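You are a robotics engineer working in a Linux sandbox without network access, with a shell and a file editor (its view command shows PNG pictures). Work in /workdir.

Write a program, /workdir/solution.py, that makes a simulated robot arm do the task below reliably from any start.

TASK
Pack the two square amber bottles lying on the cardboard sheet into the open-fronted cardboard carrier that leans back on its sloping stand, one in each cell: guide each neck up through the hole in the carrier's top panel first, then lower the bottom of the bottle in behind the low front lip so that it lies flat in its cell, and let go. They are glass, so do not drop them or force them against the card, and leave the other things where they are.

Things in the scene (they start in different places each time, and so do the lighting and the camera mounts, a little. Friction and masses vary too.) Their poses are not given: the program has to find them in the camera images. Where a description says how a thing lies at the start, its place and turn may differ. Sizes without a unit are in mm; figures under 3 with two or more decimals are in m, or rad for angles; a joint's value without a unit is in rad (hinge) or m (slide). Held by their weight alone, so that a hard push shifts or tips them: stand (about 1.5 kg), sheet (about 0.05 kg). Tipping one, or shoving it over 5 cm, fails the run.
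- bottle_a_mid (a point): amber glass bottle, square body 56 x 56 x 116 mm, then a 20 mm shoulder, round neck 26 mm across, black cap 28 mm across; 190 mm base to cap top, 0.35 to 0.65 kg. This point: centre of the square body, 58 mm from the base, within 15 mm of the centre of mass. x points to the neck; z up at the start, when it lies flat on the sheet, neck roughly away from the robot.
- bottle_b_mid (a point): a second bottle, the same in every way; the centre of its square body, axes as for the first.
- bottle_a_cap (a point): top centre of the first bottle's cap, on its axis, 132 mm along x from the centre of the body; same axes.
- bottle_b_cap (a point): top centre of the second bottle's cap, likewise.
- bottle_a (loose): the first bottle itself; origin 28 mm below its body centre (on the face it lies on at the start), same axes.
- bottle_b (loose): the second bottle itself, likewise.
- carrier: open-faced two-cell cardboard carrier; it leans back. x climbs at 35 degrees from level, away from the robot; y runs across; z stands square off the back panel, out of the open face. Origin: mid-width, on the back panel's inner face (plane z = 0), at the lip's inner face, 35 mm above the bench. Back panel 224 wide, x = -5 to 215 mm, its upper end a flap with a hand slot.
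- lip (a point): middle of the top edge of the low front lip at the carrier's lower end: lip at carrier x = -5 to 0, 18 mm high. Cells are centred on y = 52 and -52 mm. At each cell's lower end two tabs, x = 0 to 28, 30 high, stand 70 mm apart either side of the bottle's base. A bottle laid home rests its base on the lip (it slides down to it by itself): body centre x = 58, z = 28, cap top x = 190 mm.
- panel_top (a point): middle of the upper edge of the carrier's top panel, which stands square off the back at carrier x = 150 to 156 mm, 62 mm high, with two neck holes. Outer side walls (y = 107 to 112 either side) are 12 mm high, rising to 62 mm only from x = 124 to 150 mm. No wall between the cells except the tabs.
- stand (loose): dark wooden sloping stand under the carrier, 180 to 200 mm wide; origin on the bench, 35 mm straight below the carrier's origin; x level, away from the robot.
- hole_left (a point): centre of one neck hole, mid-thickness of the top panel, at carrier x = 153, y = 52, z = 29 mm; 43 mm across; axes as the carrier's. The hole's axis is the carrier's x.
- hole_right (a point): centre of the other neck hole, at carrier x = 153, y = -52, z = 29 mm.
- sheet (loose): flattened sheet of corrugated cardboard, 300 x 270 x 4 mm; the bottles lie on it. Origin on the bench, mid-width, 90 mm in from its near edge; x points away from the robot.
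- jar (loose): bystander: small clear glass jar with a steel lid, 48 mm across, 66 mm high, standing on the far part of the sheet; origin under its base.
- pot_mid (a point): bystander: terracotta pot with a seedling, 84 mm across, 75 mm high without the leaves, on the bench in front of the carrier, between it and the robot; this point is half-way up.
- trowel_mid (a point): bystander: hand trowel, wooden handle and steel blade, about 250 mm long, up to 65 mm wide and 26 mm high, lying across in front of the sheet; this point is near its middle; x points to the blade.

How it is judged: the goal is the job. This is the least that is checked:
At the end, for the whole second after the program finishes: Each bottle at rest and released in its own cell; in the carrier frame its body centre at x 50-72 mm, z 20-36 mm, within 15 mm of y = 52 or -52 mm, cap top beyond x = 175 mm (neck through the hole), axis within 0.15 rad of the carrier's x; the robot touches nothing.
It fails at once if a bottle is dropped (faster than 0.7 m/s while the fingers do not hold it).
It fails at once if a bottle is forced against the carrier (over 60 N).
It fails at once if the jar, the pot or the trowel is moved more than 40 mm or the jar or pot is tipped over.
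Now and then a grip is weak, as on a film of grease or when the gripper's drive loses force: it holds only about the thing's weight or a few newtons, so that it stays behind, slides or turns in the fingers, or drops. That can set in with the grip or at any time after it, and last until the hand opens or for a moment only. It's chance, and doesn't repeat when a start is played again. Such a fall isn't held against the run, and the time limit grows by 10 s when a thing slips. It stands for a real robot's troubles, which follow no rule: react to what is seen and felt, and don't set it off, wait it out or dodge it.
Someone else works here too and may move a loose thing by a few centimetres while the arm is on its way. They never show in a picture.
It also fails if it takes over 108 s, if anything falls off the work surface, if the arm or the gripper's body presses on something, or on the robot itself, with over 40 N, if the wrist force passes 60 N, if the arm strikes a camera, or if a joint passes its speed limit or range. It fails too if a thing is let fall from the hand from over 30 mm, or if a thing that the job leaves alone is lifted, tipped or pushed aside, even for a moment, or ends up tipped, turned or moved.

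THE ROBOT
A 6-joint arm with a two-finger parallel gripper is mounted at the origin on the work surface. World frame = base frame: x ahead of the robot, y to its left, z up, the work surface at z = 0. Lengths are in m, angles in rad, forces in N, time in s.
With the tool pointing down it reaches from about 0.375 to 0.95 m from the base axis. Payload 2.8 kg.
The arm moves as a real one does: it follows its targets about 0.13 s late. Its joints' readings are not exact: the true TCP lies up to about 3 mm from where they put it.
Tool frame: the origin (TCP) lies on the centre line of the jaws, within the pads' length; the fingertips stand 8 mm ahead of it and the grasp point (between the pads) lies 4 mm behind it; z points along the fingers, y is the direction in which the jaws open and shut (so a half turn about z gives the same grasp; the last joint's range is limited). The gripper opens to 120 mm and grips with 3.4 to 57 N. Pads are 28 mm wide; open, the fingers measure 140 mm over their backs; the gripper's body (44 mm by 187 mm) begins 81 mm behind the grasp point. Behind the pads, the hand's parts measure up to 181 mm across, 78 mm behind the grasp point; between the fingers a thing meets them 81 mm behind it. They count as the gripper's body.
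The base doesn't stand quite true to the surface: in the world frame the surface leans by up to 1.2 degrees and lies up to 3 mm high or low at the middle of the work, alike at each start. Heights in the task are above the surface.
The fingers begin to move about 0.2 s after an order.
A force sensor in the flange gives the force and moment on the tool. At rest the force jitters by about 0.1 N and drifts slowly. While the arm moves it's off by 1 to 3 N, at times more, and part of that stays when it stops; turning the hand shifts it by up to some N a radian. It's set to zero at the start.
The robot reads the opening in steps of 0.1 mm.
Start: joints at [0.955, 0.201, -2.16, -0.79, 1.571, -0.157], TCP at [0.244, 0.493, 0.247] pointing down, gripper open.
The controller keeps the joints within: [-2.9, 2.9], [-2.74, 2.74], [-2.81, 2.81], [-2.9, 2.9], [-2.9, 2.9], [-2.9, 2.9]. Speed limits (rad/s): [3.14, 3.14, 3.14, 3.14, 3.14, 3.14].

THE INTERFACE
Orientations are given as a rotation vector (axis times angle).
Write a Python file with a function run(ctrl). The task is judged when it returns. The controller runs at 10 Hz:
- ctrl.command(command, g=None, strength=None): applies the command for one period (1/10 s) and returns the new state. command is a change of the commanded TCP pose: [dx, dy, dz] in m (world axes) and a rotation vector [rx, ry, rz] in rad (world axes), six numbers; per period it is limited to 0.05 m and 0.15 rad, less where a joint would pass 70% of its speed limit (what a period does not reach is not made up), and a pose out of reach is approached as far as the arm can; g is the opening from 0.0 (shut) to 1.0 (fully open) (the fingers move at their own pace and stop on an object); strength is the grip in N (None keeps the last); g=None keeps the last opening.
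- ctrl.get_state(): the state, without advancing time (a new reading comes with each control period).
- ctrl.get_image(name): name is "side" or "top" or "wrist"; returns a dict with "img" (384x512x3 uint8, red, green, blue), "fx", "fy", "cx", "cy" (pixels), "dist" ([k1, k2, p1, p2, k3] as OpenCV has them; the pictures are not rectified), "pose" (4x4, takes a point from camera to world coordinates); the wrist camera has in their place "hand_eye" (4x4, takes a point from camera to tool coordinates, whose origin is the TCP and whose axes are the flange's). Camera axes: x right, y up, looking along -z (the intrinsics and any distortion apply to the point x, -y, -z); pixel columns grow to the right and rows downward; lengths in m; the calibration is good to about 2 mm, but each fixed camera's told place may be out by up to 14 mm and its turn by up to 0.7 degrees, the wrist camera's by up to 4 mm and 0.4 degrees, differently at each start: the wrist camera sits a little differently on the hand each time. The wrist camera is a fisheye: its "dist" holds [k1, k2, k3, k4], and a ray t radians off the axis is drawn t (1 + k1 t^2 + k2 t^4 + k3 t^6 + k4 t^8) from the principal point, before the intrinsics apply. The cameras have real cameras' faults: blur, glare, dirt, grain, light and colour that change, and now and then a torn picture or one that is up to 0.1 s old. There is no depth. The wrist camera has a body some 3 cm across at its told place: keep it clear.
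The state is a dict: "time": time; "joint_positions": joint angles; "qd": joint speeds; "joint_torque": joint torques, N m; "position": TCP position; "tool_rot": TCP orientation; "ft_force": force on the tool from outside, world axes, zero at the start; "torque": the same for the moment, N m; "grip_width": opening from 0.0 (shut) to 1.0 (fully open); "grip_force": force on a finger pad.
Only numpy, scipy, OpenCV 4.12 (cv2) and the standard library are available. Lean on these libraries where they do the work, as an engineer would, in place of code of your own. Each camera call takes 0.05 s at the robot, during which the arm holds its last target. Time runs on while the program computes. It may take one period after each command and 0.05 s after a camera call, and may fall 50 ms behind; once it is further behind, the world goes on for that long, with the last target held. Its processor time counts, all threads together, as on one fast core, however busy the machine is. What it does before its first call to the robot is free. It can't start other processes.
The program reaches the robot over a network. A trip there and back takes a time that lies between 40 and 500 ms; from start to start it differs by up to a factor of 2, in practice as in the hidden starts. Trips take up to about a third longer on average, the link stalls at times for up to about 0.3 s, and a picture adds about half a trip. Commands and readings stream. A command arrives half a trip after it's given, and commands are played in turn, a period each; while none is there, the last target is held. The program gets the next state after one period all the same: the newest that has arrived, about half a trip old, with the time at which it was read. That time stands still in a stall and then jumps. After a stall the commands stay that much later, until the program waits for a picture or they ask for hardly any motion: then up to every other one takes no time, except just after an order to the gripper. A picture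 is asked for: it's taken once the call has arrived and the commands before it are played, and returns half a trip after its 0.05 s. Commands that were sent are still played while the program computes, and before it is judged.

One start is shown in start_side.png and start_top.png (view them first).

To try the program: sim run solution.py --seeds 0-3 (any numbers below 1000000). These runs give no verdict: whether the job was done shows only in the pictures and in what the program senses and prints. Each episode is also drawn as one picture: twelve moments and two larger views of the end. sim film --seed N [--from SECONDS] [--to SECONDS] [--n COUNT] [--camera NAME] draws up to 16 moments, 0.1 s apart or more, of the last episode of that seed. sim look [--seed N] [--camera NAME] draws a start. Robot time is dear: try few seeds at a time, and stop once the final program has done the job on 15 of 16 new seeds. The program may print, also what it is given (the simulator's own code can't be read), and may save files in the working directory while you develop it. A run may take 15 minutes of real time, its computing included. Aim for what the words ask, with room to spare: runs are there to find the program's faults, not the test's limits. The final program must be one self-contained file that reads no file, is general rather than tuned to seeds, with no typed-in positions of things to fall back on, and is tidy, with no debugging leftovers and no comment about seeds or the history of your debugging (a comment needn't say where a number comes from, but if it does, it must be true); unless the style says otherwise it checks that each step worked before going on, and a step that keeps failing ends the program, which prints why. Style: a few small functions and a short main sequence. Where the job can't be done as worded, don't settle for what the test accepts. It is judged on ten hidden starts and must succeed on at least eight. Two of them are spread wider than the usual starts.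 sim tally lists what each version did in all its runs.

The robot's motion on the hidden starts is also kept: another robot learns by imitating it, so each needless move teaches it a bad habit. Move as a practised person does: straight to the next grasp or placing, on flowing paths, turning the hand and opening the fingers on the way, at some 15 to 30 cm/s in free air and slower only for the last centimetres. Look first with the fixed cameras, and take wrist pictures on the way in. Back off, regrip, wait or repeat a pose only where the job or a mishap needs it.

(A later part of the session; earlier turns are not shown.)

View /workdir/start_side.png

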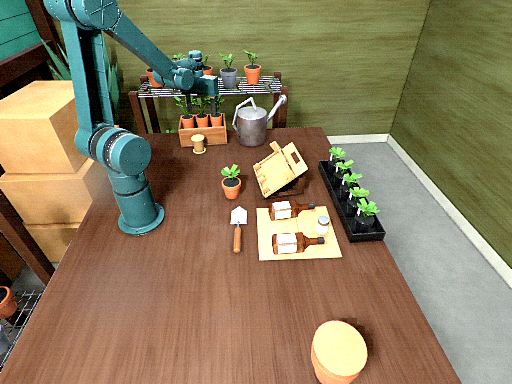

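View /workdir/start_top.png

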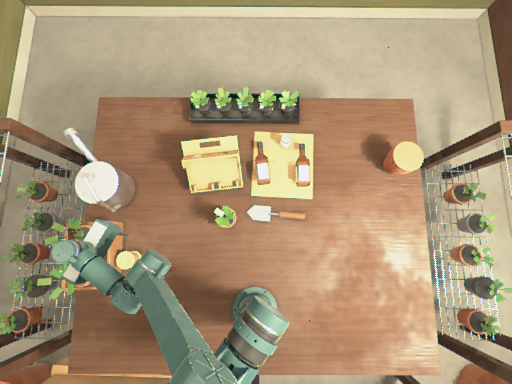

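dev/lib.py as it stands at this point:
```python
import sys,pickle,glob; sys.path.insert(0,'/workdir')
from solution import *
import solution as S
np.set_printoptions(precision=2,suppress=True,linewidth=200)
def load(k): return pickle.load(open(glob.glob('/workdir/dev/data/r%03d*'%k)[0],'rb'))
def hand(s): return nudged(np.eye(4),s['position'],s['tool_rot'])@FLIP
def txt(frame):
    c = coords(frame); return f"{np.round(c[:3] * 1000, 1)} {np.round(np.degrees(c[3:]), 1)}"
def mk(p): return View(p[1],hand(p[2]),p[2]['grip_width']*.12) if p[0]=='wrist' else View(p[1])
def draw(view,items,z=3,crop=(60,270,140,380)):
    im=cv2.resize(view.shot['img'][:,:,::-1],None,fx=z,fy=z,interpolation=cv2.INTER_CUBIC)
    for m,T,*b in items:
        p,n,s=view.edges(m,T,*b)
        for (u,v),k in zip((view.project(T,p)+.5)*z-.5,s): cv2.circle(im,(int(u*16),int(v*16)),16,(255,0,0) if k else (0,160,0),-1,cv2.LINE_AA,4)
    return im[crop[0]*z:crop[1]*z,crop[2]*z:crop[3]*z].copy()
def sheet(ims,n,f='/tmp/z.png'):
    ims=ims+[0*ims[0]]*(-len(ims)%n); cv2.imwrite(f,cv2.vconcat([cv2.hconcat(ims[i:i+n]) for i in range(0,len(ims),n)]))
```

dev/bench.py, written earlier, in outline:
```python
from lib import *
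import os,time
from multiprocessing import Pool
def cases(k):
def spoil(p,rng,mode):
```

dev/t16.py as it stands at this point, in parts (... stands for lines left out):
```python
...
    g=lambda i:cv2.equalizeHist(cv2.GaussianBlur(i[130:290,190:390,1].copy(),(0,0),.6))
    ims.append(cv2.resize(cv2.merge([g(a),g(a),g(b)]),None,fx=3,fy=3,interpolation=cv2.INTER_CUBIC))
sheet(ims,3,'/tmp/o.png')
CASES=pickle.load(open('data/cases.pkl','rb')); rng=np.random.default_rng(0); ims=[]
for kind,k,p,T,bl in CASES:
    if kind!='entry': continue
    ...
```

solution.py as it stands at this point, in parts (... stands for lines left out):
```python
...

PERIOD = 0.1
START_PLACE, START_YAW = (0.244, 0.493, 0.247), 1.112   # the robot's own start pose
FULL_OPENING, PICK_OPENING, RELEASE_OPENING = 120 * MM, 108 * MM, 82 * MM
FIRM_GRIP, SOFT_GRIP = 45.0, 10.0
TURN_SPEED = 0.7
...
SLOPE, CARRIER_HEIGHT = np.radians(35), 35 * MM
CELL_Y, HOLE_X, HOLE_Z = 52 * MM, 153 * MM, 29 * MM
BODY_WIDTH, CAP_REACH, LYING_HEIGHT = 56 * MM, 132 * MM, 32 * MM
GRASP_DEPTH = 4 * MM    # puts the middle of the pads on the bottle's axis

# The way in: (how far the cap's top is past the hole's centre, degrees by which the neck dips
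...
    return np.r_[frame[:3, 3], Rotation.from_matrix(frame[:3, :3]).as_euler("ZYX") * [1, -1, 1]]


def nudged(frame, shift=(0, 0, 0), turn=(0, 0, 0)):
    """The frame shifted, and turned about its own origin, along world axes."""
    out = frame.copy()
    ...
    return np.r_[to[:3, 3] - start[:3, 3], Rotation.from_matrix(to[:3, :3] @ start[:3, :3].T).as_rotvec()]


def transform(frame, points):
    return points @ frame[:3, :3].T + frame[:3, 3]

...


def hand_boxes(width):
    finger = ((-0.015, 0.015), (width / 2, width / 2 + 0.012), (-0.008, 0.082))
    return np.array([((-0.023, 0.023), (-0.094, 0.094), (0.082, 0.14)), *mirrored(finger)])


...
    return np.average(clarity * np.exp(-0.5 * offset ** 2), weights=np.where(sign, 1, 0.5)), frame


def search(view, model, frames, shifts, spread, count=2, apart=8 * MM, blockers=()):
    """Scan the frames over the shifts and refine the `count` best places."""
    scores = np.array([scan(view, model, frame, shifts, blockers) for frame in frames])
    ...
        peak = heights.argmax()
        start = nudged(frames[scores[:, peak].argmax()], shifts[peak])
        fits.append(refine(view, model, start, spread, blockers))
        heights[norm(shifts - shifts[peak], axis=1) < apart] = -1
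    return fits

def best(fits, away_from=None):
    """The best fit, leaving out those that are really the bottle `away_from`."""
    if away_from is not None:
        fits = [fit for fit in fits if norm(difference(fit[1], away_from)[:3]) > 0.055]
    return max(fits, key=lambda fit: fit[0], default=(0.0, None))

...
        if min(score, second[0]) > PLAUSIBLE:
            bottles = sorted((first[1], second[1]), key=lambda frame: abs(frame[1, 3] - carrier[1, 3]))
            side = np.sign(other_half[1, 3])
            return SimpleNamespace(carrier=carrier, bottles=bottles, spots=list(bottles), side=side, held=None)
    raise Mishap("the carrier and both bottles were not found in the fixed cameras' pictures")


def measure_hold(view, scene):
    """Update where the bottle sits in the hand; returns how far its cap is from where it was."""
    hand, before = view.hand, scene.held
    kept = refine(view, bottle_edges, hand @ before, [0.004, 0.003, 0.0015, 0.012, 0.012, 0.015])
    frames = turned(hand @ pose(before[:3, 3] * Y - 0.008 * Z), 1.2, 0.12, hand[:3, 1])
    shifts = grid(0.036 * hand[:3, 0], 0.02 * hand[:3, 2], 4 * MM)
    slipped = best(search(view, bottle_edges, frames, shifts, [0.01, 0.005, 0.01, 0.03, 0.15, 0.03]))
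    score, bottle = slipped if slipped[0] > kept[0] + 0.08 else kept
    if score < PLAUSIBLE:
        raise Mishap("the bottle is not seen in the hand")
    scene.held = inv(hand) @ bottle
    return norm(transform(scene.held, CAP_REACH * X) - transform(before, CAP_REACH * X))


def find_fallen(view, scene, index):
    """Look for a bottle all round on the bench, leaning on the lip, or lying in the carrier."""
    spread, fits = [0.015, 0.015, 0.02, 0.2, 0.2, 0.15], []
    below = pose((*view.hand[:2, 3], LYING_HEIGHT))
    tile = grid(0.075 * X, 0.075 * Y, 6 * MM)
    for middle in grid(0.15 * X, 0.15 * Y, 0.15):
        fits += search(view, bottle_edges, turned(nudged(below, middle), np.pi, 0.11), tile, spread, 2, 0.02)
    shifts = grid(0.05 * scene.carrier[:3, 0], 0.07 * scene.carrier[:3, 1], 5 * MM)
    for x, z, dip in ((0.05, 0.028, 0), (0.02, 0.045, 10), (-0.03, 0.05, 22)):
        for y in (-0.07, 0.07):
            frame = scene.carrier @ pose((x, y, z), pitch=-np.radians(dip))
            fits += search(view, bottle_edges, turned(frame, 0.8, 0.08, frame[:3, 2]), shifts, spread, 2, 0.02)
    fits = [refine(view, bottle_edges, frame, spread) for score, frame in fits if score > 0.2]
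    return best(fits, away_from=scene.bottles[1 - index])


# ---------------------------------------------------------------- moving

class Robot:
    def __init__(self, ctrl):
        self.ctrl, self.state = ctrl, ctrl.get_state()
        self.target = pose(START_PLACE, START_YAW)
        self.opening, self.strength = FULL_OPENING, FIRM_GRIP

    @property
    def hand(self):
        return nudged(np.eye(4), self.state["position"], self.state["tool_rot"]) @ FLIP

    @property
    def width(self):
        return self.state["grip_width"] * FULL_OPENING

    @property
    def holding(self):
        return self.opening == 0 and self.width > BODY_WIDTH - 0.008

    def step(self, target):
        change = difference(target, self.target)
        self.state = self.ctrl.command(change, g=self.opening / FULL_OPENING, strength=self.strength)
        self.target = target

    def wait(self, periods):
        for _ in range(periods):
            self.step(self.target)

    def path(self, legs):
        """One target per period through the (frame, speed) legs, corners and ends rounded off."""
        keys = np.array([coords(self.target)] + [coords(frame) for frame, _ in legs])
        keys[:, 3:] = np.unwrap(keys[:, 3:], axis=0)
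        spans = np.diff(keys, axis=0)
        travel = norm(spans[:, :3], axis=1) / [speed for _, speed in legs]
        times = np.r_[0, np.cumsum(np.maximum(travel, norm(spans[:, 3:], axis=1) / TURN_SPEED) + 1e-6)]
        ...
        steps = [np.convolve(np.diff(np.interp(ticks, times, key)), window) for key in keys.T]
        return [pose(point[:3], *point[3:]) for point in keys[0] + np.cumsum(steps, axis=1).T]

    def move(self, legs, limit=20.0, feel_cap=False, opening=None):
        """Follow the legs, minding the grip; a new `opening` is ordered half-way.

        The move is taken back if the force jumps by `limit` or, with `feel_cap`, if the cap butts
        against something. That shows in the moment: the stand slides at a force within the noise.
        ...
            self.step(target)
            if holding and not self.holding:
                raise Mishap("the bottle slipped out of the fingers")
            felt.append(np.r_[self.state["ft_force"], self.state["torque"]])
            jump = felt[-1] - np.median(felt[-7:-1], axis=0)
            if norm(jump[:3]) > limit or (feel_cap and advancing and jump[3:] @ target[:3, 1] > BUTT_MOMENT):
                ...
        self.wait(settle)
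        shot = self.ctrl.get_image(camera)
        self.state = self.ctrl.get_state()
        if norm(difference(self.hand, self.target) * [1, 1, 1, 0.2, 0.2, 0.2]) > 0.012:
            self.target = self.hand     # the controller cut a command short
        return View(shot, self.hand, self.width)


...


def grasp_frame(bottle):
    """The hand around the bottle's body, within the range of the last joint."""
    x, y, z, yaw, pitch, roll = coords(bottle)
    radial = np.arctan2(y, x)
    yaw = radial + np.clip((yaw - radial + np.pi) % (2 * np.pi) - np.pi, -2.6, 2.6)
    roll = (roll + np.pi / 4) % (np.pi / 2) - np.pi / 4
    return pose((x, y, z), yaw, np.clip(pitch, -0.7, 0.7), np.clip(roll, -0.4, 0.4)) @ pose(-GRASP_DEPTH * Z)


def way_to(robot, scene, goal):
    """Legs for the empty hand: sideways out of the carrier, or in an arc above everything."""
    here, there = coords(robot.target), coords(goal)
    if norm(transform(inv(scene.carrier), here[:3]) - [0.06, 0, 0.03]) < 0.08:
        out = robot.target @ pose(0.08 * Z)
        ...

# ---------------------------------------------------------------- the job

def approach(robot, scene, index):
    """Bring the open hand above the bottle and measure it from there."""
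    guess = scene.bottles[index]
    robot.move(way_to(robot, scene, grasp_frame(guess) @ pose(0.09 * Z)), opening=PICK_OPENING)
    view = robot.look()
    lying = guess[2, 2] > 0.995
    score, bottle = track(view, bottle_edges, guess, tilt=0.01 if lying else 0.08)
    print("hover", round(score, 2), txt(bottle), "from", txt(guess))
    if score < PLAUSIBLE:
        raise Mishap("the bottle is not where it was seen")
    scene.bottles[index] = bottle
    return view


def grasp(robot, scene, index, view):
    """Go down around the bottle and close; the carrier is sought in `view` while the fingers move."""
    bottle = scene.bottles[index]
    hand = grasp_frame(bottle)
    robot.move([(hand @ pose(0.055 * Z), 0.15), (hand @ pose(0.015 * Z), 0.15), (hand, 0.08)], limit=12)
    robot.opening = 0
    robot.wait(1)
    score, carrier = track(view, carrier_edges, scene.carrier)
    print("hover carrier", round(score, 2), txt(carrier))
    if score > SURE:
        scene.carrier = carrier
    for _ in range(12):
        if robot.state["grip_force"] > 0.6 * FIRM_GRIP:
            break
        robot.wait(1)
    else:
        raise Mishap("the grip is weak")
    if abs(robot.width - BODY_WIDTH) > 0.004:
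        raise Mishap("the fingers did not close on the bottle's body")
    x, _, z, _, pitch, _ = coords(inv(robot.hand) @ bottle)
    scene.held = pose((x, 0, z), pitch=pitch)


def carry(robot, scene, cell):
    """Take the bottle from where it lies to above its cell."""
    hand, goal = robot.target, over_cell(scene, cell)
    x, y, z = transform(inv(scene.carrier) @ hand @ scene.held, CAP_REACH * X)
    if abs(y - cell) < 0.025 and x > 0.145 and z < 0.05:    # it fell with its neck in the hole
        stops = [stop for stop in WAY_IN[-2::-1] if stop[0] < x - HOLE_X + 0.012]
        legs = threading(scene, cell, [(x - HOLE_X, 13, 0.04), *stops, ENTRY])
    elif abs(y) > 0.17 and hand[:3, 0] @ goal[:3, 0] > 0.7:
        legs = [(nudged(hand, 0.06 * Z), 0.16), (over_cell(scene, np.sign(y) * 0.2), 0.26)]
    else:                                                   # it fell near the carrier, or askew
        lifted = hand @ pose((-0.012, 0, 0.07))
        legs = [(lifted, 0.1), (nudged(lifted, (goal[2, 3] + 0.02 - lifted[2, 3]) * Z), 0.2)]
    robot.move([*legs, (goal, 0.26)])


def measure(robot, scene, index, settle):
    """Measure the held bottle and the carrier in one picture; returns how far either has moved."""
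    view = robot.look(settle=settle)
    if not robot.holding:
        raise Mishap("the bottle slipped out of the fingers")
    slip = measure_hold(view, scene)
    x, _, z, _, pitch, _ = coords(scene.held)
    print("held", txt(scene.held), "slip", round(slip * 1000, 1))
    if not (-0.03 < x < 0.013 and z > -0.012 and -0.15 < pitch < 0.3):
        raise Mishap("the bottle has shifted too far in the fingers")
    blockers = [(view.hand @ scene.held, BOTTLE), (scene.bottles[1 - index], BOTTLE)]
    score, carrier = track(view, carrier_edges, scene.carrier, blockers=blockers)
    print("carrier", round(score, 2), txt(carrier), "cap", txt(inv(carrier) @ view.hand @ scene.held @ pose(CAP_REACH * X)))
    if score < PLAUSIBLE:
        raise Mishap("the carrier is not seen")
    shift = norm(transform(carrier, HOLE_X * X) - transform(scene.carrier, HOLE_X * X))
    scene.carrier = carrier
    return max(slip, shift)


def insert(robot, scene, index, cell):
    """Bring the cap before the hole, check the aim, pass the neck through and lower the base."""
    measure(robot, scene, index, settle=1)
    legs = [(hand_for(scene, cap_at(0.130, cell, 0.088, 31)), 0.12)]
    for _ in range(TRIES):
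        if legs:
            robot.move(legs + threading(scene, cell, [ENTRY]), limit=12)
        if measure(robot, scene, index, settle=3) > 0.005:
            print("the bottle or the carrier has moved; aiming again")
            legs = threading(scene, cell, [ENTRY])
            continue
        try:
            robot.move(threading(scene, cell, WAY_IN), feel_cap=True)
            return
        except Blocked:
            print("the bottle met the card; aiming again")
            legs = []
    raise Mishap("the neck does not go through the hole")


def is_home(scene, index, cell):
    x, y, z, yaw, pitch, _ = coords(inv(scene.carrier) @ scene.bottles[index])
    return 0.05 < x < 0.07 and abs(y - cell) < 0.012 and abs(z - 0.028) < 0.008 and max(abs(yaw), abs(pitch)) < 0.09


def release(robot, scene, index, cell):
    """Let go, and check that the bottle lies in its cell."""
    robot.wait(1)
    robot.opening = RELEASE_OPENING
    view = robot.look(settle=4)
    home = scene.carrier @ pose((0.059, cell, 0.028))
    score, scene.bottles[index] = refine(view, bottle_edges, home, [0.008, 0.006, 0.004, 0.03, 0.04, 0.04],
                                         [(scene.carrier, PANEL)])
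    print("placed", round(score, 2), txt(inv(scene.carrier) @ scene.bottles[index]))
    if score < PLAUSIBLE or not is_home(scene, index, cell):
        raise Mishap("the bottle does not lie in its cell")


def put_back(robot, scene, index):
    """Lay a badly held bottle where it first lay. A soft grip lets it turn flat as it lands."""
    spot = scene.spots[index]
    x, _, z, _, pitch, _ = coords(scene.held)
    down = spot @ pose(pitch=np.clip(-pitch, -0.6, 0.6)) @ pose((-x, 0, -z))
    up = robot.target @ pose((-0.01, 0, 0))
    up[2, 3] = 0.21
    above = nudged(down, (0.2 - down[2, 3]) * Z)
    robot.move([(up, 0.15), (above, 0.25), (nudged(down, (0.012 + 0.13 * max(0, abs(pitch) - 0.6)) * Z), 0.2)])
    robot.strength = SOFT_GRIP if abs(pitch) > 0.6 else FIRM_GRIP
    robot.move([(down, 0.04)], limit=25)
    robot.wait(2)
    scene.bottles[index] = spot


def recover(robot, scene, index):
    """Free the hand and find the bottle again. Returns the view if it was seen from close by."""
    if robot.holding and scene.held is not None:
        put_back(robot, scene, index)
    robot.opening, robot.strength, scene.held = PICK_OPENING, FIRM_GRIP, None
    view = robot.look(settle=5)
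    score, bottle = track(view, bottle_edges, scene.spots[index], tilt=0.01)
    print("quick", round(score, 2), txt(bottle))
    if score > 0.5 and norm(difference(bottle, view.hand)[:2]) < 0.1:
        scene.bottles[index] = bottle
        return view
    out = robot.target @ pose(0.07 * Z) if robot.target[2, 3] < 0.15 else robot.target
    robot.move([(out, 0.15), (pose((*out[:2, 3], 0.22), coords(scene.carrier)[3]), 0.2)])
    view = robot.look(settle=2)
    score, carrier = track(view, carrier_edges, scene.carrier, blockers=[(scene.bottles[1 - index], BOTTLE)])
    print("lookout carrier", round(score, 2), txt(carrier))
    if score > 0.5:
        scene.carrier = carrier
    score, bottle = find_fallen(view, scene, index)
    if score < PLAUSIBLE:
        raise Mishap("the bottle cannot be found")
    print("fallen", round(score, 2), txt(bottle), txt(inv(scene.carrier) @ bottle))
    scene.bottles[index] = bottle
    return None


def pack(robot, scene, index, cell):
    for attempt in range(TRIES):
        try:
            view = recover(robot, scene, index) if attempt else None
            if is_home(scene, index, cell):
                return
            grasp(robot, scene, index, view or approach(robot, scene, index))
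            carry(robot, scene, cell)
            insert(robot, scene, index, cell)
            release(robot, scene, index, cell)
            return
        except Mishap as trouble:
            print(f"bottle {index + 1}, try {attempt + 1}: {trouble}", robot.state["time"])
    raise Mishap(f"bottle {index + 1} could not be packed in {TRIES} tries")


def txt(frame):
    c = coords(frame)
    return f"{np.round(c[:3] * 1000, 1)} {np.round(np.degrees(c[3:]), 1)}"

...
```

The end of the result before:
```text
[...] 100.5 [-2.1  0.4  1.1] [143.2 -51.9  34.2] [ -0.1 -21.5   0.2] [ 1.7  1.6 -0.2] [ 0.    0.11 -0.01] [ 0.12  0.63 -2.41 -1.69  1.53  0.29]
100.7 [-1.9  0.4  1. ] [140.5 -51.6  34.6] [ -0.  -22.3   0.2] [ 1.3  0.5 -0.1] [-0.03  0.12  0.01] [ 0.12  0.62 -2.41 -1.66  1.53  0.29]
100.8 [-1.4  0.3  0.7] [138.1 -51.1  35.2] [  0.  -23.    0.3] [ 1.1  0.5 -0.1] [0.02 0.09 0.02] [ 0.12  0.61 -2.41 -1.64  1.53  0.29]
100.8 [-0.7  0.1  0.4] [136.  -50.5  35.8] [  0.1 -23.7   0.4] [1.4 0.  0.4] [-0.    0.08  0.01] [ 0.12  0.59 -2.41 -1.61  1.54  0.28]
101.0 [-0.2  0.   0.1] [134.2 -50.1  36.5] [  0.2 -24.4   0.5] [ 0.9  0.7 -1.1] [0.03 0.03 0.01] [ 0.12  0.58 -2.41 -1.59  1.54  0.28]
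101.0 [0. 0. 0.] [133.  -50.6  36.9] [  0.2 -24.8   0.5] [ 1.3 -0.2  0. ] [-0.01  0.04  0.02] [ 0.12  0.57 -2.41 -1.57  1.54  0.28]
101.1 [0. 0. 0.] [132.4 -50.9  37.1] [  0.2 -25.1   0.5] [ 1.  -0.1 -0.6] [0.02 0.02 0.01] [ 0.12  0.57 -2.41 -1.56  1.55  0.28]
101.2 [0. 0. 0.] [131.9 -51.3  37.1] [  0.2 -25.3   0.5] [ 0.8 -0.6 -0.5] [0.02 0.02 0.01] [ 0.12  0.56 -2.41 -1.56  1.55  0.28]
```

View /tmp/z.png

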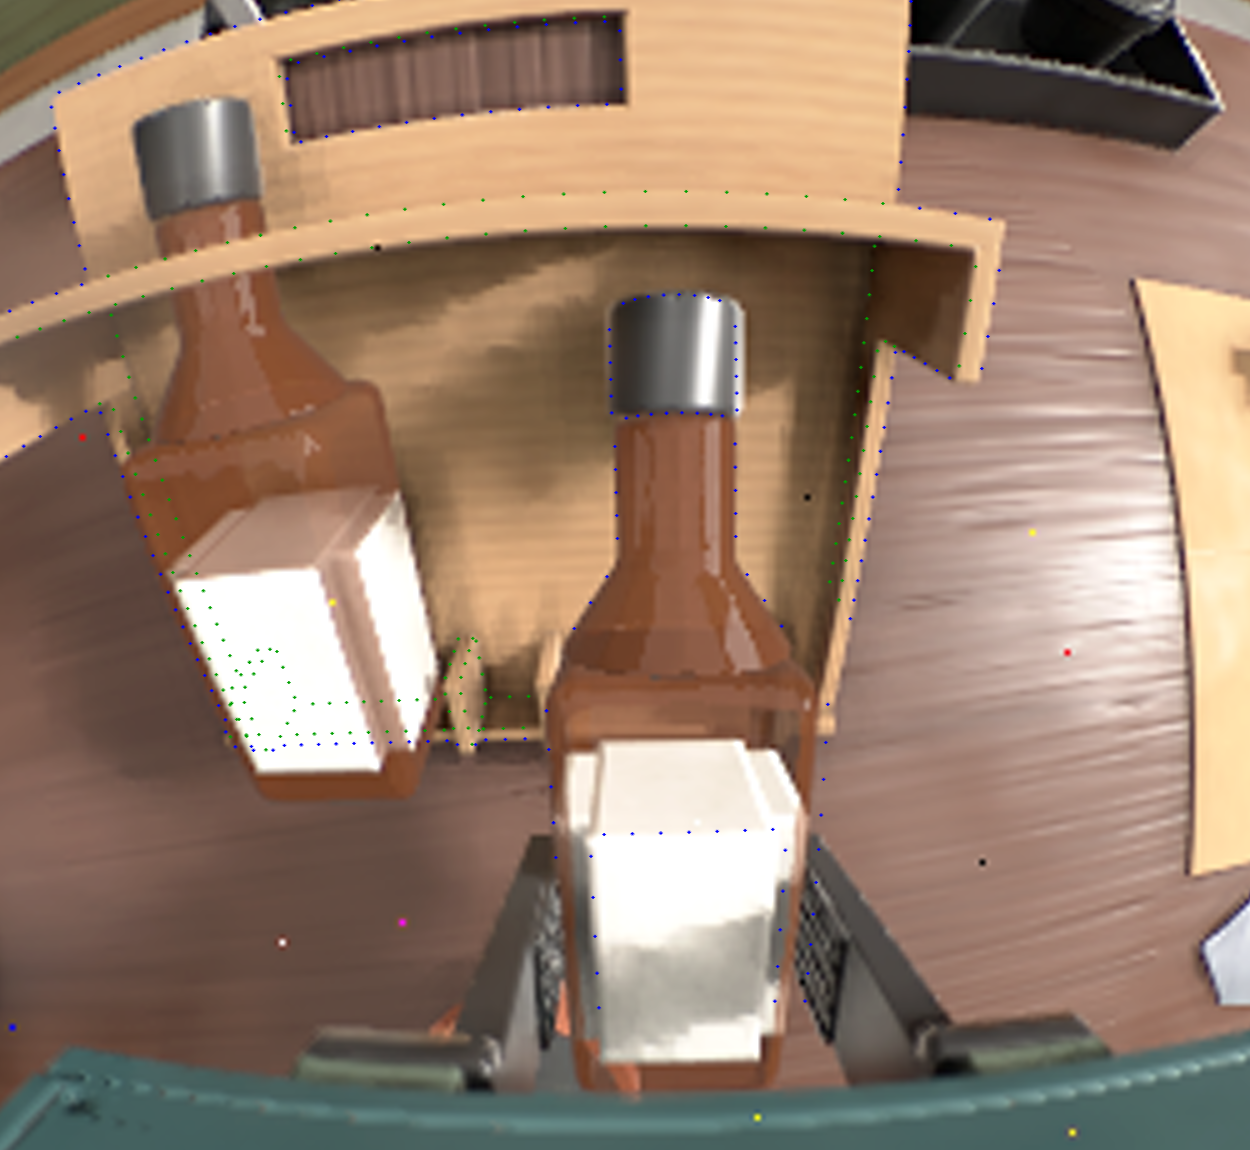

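```bash
cd /workdir; python3 - <<'E'
s=open('solution.py').read()
def rep(a,b):
    global s
    assert s.count(a)==1,(s.count(a),a); s=s.replace(a,b)
def between(a,b,new):
    global s
    i=s.index(a); j=s.index(b,i); s=s[:i]+new+s[j:]
rep("FULL_OPENING, PICK_OPENING, RELEASE_OPENING = 120 * MM, 108 * MM, 82 * MM","FULL_OPENING, PICK_OPENING, NARROW_OPENING = 120 * MM, 108 * MM, 84 * MM")
s=s.replace("RELEASE_OPENING","NARROW_OPENING")
rep("TRIES = 4\n","TRIES = 5\n")
rep("((-0.023, 0.023), (-0.094, 0.094), (0.082, 0.14))","((-0.02, 0.02), (-0.094, 0.094), (0.087, 0.14))")
rep("(-0.008, 0.082))","(-0.008, 0.087))")
rep('''def nudged(frame''','''def hand_coords(frame):
    """Like coords, with the yaw unwound into the range of the last joint."""
    x, y, z, yaw, pitch, roll = coords(frame)
    neutral = np.arctan2(y, x) - 0.18       # the arm's plane passes to the right of the hand
    yaw = neutral + np.clip((yaw - neutral + np.pi) % (2 * np.pi) - np.pi, -2.78, 2.78)
    return np.array([x, y, z, yaw, pitch, roll])


def nudged(frame''')
rep('''        keys = np.array([coords(self.target)] + [coords(frame) for frame, _ in legs])
        keys[:, 3:] = np.unwrap(keys[:, 3:], axis=0)
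''','''        keys = np.array([hand_coords(self.target)] + [hand_coords(frame) for frame, _ in legs])
''')
between("    x, y, z, yaw, pitch, roll = coords(bottle)\n    radial","    roll = (roll","    x, y, z, yaw, pitch, roll = hand_coords(bottle)\n")
rep("The hand around the bottle's body, within the range of the last joint.","The hand around the bottle's body, on whichever face is uppermost.")
rep("here, there = coords(robot.target), coords(goal)","here, there = hand_coords(robot.target), hand_coords(goal)")
rep("def transform(frame, points):",'''def apart(a, b):
    """Distance between two frames, seen from above."""
    return norm(a[:2, 3] - b[:2, 3])


def transform(frame, points):''')
s=s.replace("count=2, apart=8 * MM","count=2, spacing=8 * MM").replace("axis=1) < apart]","axis=1) < spacing]")
rep("if norm(difference(fit[1], away_from)[:3]) > 0.055]","if apart(fit[1], away_from) > 0.05]")
between("def measure_hold","# ---------------------------------------------------------------- moving",'''def measure_hold(view, scene):
    """Update where the bottle sits in the hand; returns how far its cap is from where it was.

    Unless the picture shows a slip, the hold is taken to be close to what the grasp made it.
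    """
    hand, before, cap = view.hand, scene.held, CAP_REACH * X
    score, bottle = refine(view, bottle_edges, hand @ before, [0.004, 0.003, 0.0015, 0.012, 0.012, 0.015])
    loose = [0.01, 0.005, 0.01, 0.02, 0.15, 0.03]
    frames = turned(hand @ pose(before[:3, 3] * Y - 0.008 * Z), 1.2, 0.12, hand[:3, 1])
    fits = search(view, bottle_edges, frames, grid(0.036 * hand[:3, 0], 0.02 * hand[:3, 2], 4 * MM), loose)
    _, start = best([*fits, refine(view, bottle_edges, bottle, loose)])
    free_score, free = refine(view, bottle_edges, start, loose)
    slip = max(norm(transform(free, cap) - transform(bottle, cap)), 0.5 * norm(free[:3, 3] - bottle[:3, 3]))
    if slip > 0.003 and free_score > score + (0.01 if slip < 0.015 else 0.06):
        score, bottle = free_score, free
    if score < PLAUSIBLE:
        raise Mishap("the bottle is not seen in the hand")
    scene.held = inv(hand) @ bottle
    return norm(transform(scene.held, cap) - transform(before, cap))


def coloured_like_bottle(view, frame):
    """Whether there is a grey cap, an amber neck and a pale label where the frame puts them."""
    def colour(first, last):
        u, v = view.project(frame, np.linspace(first, last, 7)[:, None] * X * MM).T.astype(np.float32)
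        return np.median(cv2.remap(view.image, u, v, cv2.INTER_LINEAR)[:, 0], axis=0)

    cap, neck, label = colour(112, 126), colour(66, 100), colour(-35, 5)
    amber = neck[0] - neck[2]
    return amber - (cap[0] - cap[2]) > max(8, 0.4 * amber) and label[2] > neck[2] + 5


def lying(frame):
    return pose((*frame[:2, 3], LYING_HEIGHT), coords(frame)[3])


def find_fallen(view, scene, index):
    """Look for a bottle all round on the bench, leaning on the lip, or lying in the carrier."""
    view.blockers = []      # a bottle half hidden by the hand should score low
    flat, loose = [0.01, 0.01, 0.008, 0.02, 0.02, 0.15], [0.015, 0.015, 0.02, 0.2, 0.2, 0.15]
    fits, tile = [], grid(0.075 * X, 0.075 * Y, 6 * MM)
    for middle in grid(0.15 * X, 0.15 * Y, 0.15):
        frames = turned(nudged(lying(view.hand), middle), np.pi, 0.11)
        for half in (frames[:29], frames[29:]):
            fits += search(view, bottle_edges, half, tile, flat, 2, 0.02)
    shifts = grid(0.05 * scene.carrier[:3, 0], 0.07 * scene.carrier[:3, 1], 5 * MM)
    for x, z, dip in ((0.05, 0.028, 0), (0.02, 0.045, 10), (-0.03, 0.05, 22)):
        for y in (-0.07, 0.07):
            frame = scene.carrier @ pose((x, y, z), pitch=-np.radians(dip))
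            fits += search(view, bottle_edges, turned(frame, 0.8, 0.08, frame[:3, 2]), shifts, loose, 2, 0.02)
    fits = [fit for fit in fits if fit[0] > 0.2 and coloured_like_bottle(view, fit[1])]
    fits += [refine(view, bottle_edges, frame, loose) for _, frame in fits]
    return best(fits, away_from=scene.bottles[1 - index])


''')
rep("def move(self, legs, limit=20.0, feel_cap=False, opening=None):","def move(self, legs, limit=20.0, firm=False, feel_cap=False, opening=None):")
rep('''Follow the legs, minding the grip; a new `opening` is ordered half-way.
''','''Follow the legs, minding the grip (and its force, if `firm`); a new `opening` is ordered half-way.
''')
rep('''            felt.append(''','''            if firm and self.state["grip_force"] < 0.4 * FIRM_GRIP:
                raise Mishap("the grip has gone weak")
            felt.append(''')
rep('''        if norm(difference(self.hand, self.target) * [1, 1, 1, 0.2, 0.2, 0.2]) > 0.012:
            self.target = self.hand     # the controller cut a command short
''','''        lag = norm(difference(self.hand, self.target) * [1, 1, 1, 0.2, 0.2, 0.2])
        if lag > (0.003 if self.holding and settle >= 3 else 0.01):
            self.target = self.hand     # the controller must have cut a command short
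''')
between("def approach(","def is_home",'''def approach(robot, scene, index):
    """Bring the open hand above the bottle and measure it from there."""
    guess, first_time = scene.bottles[index], scene.spots[index] is None
    robot.move(way_to(robot, scene, grasp_frame(guess) @ pose(0.09 * Z)),
               opening=PICK_OPENING if first_time else NARROW_OPENING)
    view = robot.look()
    fits = [track(view, bottle_edges, lying(guess), tilt=0.01)]
    if not first_time:      # it may lean on something, but that must fit clearly better
        score, leaning = track(view, bottle_edges, guess, tilt=0.1)
        fits = [fit for fit in [*fits, (score - 0.05, leaning)] if coloured_like_bottle(view, fit[1])]
    score, bottle = best(fits)
    if score < PLAUSIBLE:
        raise Mishap("the bottle is not where it was seen")
    print("hover", round(score, 2), txt(bottle), "from", txt(guess))
    scene.bottles[index] = bottle
    if first_time:
        scene.spots[index] = bottle
    return view


def grasp(robot, scene, index, view):
    """Go down around the bottle and close; the carrier is sought in `view` while the fingers move."""
    bottle = scene.bottles[index]
    hand = grasp_frame(bottle)
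    legs = [(hand @ pose(0.055 * Z), 0.15), (hand @ pose(0.018 * Z), 0.14), (hand, 0.08)]
    robot.move(legs if norm(difference(hand, robot.target)[:3]) > 0.012 else legs[-1:], limit=10)
    robot.opening = 0
    robot.wait(1)
    score, carrier = track(view, carrier_edges, scene.carrier)
    print("hover carrier", round(score, 2), txt(carrier))
    if score > SURE:
        scene.carrier = carrier
    for _ in range(14):
        if robot.state["grip_force"] < 0.6 * FIRM_GRIP:
            robot.wait(1)
    if abs(robot.width - BODY_WIDTH) > 0.004:
        raise Mishap("the fingers did not close on the bottle's body")
    if robot.state["grip_force"] < 0.6 * FIRM_GRIP:
        raise Mishap("the grip is weak")
    x, _, z, _, pitch, _ = coords(inv(robot.hand) @ bottle)
    scene.held = pose((x, 0, z), pitch=pitch)


def carry(robot, scene, cell):
    """Take the bottle from where it lies to above its cell."""
    hand, goal = robot.target, over_cell(scene, cell)
    bottle = inv(scene.carrier) @ hand @ scene.held
    x, y, z = transform(bottle, CAP_REACH * X)
    if abs(bottle[1, 3]) > 0.17 and abs(y) > 0.13 and hand[:3, 0] @ goal[:3, 0] > 0.7:
        legs = [(nudged(hand, 0.06 * Z), 0.16), (over_cell(scene, np.sign(y) * 0.2), 0.26)]
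    elif abs(y - cell) < 0.025 and x > 0.145 and z < 0.05:  # it fell with its neck in the hole
        stops = [stop for stop in WAY_IN[-2::-1] if stop[0] < x - HOLE_X]
        legs = threading(scene, cell, [(x - HOLE_X, 13, 0.04), *stops, ENTRY])
    else:                                                   # it lies by the carrier, or askew
        lifted = hand @ pose((-0.012, 0, 0.07))
        legs = [(lifted, 0.1), (at_height(lifted, CLEAR_HEIGHT), 0.2), (at_height(goal, CLEAR_HEIGHT), 0.26)]
    robot.move([*legs, (goal, 0.26)], firm=True)


def measure(robot, scene, index, settle):
    """Measure the held bottle and the carrier in one picture; returns how far either has moved."""
    view = robot.look(settle=settle)
    if not robot.holding:
        raise Mishap("the bottle slipped out of the fingers")
    slip = measure_hold(view, scene)
    x, _, z, _, pitch, _ = coords(scene.held)
    print("held", txt(scene.held), "slip", round(slip * 1000, 1))
    if not (-0.025 < x < 0.013 and z > -0.01 and -0.15 < pitch < 0.2):
        raise Mishap("the bottle has shifted too far in the fingers")
    blockers = [(view.hand @ scene.held, BOTTLE), (scene.bottles[1 - index], BOTTLE)]
    score, carrier = track(view, carrier_edges, scene.carrier, blockers=blockers)
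    print("carrier", round(score, 2), txt(carrier), "cap", txt(inv(carrier) @ view.hand @ scene.held @ pose(CAP_REACH * X)))
    if score < PLAUSIBLE:
        raise Mishap("the carrier is not seen")
    shift = norm(transform(carrier, HOLE_X * X) - transform(scene.carrier, HOLE_X * X))
    scene.carrier = carrier
    return max(slip, shift)


def line_up(robot, scene, index, cell):
    """Keep the cap before the hole until two pictures in a row agree."""
    for _ in range(3):
        if measure(robot, scene, index, settle=3) < 0.005:
            return
        print("the bottle or the carrier has moved; aiming again")
        robot.move(threading(scene, cell, [ENTRY]), limit=10, firm=True)
    raise Mishap("the bottle does not keep still in the fingers")


def insert(robot, scene, index, cell):
    """Lower the cap past the top panel, pass the neck through the hole and lay the base in."""
    measure(robot, scene, index, settle=1)
    past_panel = hand_for(scene, cap_at(0.130, cell, 0.088, 31))
    robot.move([(past_panel, 0.12), *threading(scene, cell, [ENTRY])], limit=10, firm=True)
    for _ in range(2):
        line_up(robot, scene, index, cell)
        try:
            robot.move(threading(scene, cell, WAY_IN), feel_cap=True)
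            return
        except Blocked:
            print("the bottle met the card and was drawn back")
    raise Mishap("the neck does not go through the hole")


''')
between("def put_back(","def pack(",'''def put_back(robot, scene, index):
    """Lay a badly held bottle down where it lay. A soft grip lets it settle flat as it lands."""
    hand = robot.target
    just_lifted = apart(hand, scene.bottles[index]) < 0.04
    spot = scene.bottles[index] if just_lifted else scene.spots[index]
    x, _, z, _, pitch, _ = coords(scene.held)
    down = grasp_frame(spot) @ pose(GRASP_DEPTH * Z, pitch=np.clip(-pitch, -0.6, 0.6)) @ pose((-x, 0, -z))
    near = nudged(down, (0.035 + 0.13 * max(0, abs(pitch) - 0.6)) * Z)
    legs = [(near, 0.2)] if hand[2, 3] > near[2, 3] or not just_lifted else []
    if abs(transform(inv(scene.carrier), hand[:3, 3])[1]) < 0.19 and not just_lifted:
        beside = over_cell(scene, scene.side * 0.21)[:3, 3]
        legs = [(at_height(hand @ pose(-0.015 * X), 0.2), 0.18), (pose(beside, coords(down)[3]), 0.28),
                (at_height(down, 0.12), 0.28), *legs]
    if legs:
        robot.move(legs)
    robot.strength = SOFT_GRIP
    robot.move([(down, 0.06)], limit=35)
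    robot.wait(2)
    scene.bottles[index] = spot


def look_around(robot, scene, index):
    """Search for a lost bottle from above, from up to three places."""
    start = robot.target
    x, y = start[0, 3] - 0.05, start[1, 3]
    legs = [(start @ pose(0.07 * Z), 0.15)] if start[2, 3] < 0.15 else []
    for aside in (0, 0.13, -0.13):
        lookout = pose((max(x, 0.42), y + aside * scene.side, CLEAR_HEIGHT), coords(scene.carrier)[3])
        robot.move([*legs, (lookout, 0.22)])
        legs, view = [], robot.look(settle=2)
        score, carrier = track(view, carrier_edges, scene.carrier)
        if score > SURE:
            scene.carrier = carrier
        score, bottle = find_fallen(view, scene, index)
        if score > PLAUSIBLE:
            print("fallen", round(score, 2), txt(bottle), txt(inv(scene.carrier) @ bottle))
            return bottle
    raise Mishap("the bottle cannot be found")


def recover(robot, scene, index):
    """Free the hand and find the bottle again. Returns the view if it was seen from close by."""
    if robot.holding and scene.held is not None:
        put_back(robot, scene, index)
    robot.opening, robot.strength, scene.held = NARROW_OPENING, FIRM_GRIP, None
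    robot.wait(4)
    last = scene.bottles[index]
    if apart(robot.target, last) < 0.12 and last[2, 2] > 0.99:
        view = robot.look()
        score, bottle = track(view, bottle_edges, last, tilt=0.01)
        print("quick", round(score, 2), txt(bottle))
        if score > 0.5 and coloured_like_bottle(view, bottle):
            scene.bottles[index] = bottle
            return view
    scene.bottles[index] = look_around(robot, scene, index)
    return None


''')
rep("spots=list(bottles)","spots=[None, None]")
rep("def apart(a, b):",'''def at_height(frame, height):
    return nudged(frame, (height - frame[2, 3]) * Z)


def apart(a, b):''')
rep("GRASP_DEPTH = 4","CLEAR_HEIGHT = 0.235    # at which a held bottle passes over everything\nGRASP_DEPTH = 4")
rep("scene.spots[index] is None\n","scene.spots[index] is None\n")
open('solution.py','w').write(s)
E
cd dev; cat > t19.py <<'E'
from lib import *
import time
from multiprocessing import Pool
C0=pose((.5314,.1705,.0402),*np.radians([-11.4,34.4,1.4])); C1=pose((.5573,.1912,.038),*np.radians([-8.8,34.5,1.2])); C6=pose((.571,.2225,.042),*np.radians([-15.2,34.7,1.4]))
J=[(10,i,C0,pose((.51,-.22,.03))) for i in (3,4,5,7,10)]+[(11,4,C1,pose((.529,-.34,.03)))]+[(11,i,C1,C1@pose((.058,.052,.028))) for i in (11,12,13,17,20)]+[(6,6,C6,pose((.6,-.22,.03)))]
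def job(j):
    k,i,C,o=j; v=mk(load(k)[1][i]); t=time.process_time(); s,T=find_fallen(v,SimpleNamespace(carrier=C,bottles=[None,o]),0); t=time.process_time()-t
    im=draw(v,[(bottle_edges,T)] if T is not None else [],2,(40,280,130,380))
    return f"{k} {i} {s:.2f} {txt(T) if T is not None else None} {t:.1f}",im
R=Pool(4).map(job,J); print('\n'.join(r[0] for r in R)); sheet([r[1] for r in R],4)
CASES=pickle.load(open('data/cases.pkl','rb')); from bench import spoil
rng=np.random.default_rng(0)
print([[int(coloured_like_bottle(mk(spoil(p,rng,m)),T)) for m in range(4)] for kind,k,p,T,bl in CASES if kind=='bottle'])
for k in (3,4,5,7,8,9,11):
    for p in load(k)[1]:
        if p[0]=='wrist' and 50<p[2]['grip_width']*120<60:
            out=[]
            for m in range(4):
                sc=SimpleNamespace(held=pose(.004*Z))
                try: measure_hold(mk(spoil(p,rng,m)),sc); out.append(round(transform(sc.held,CAP_REACH*X)[2]*1000,1))
                except Mishap: out.append(np.nan)
            print(k,np.array(out),end='; ')
E
OMP_NUM_THREADS=1 python3 t19.py
```

View /tmp/z.png

```text
10 3 0.47 [429.4 114.7  47.5] [-113.2   -4.9  -13.9] 1.3
10 4 0.33 [695.1 287.7  15.1] [ 2.8 -0.6  7.6] 1.3
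10 5 0.42 [236.9 409.2  30.9] [144.4   0.6   6. ] 1.3
10 7 0.32 [564.  268.7 144.9] [  2.6   8.5 -11.1] 1.4
10 10 0.50 [417.4 105.5  25.8] [-110.     0.8   -0.4] 1.3
11 4 0.74 [455.4 104.9  30.5] [-37.4  -2.   -1.8] 1.3
11 11 0.33 [668.4 -88.1  29.7] [-95.5  -2.   -0.3] 1.3
11 12 0.00 None 1.5
11 13 0.70 [412.7  49.9  28.6] [37.8 -1.1  3.1] 1.3
11 17 0.71 [ 478.3 -323.2   30.1] [169.8  -0.6   0.1] 1.2
11 20 0.33 [ 679.1 -141.1   27.8] [-1.4  1.3 -7.3] 1.3
6 6 0.58 [482.5 266.   57.1] [-15.5  19.8   1.2] 1.4
[[1, 1, 1, 1], [1, 1, 1, 1], [1, 1, 1, 1], [1, 1, 1, 1], [1, 1, 1, 1], [1, 1, 0, 1], [1, 1, 1, 1], [1, 1, 1, 1], [1, 1, 1, 1], [1, 1, 1, 1], [1, 1, 0, 1], [1, 1, 1, 1], [1, 1, 1, 1], [1, 1, 1, 1], [1, 1, 1, 1], [1, 1, 1, 1], [1, 1, 1, 1], [1, 1, 1, 1]]
3 [4.5 4.6 0.6 4.5]; 3 [4.6 4.6 4.4 4.6]; 3 [4.1 4.1 2.7 4.2]; 3 [4.2 4.2 3.3 4.1]; 4 [4.  4.2 2.5 4.3]; 4 [4.  4.  3.3 3.9]; 4 [4.3 4.2 3.  3.9]; 4 [4.1 4.  2.7 3.8]; 5 [-5.1 -5.5 -1.3 -5.5]; 5 [-4.2 -5.1  2.8  1.3]; 5 [ 4.3  4.3 10.1  nan]; 5 [4.3 4.3 5.  4.3]; 7 [ 3.9  3.9 -0.2  4.4]; 7 [3.8 3.8 4.4 3.8]; 7 [4.1 4.1 3.1 4.2]; 7 [4.1 4.2 3.  4.3]; 8 [2.6 2.9 2.3 3.6]; 8 [2.8 2.5 2.8 3.3]; 8 [4.5 4.5 2.6 4.6]; 8 [4.6 4.7 3.5 4.5]; 9 [4.2 4.1 4.8 4.2]; 9 [4.4 4.6 4.3 3.9]; 9 [4.6 4.5 4.7 4.4]; 9 [4.7 4.9 4.3 nan]; 11 [8.  7.9 6.4 7.4]; 11 [7.8 7.7 6.4 6.8]; 11 [4.6 4.5 3.4 4.1]; 11 [  23.6 -103.     nan    nan]; 11 [nan nan nan nan]; 11 [ 1.9 -0.8  4.5 70.5]; 11 [2.2 1.6 3.9 2. ]; 11 [2.1 1.6 5.5 0.9]; 11 [1.7 0.8 3.7 nan]; 11 [1.6 1.4 3.8 nan];
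```

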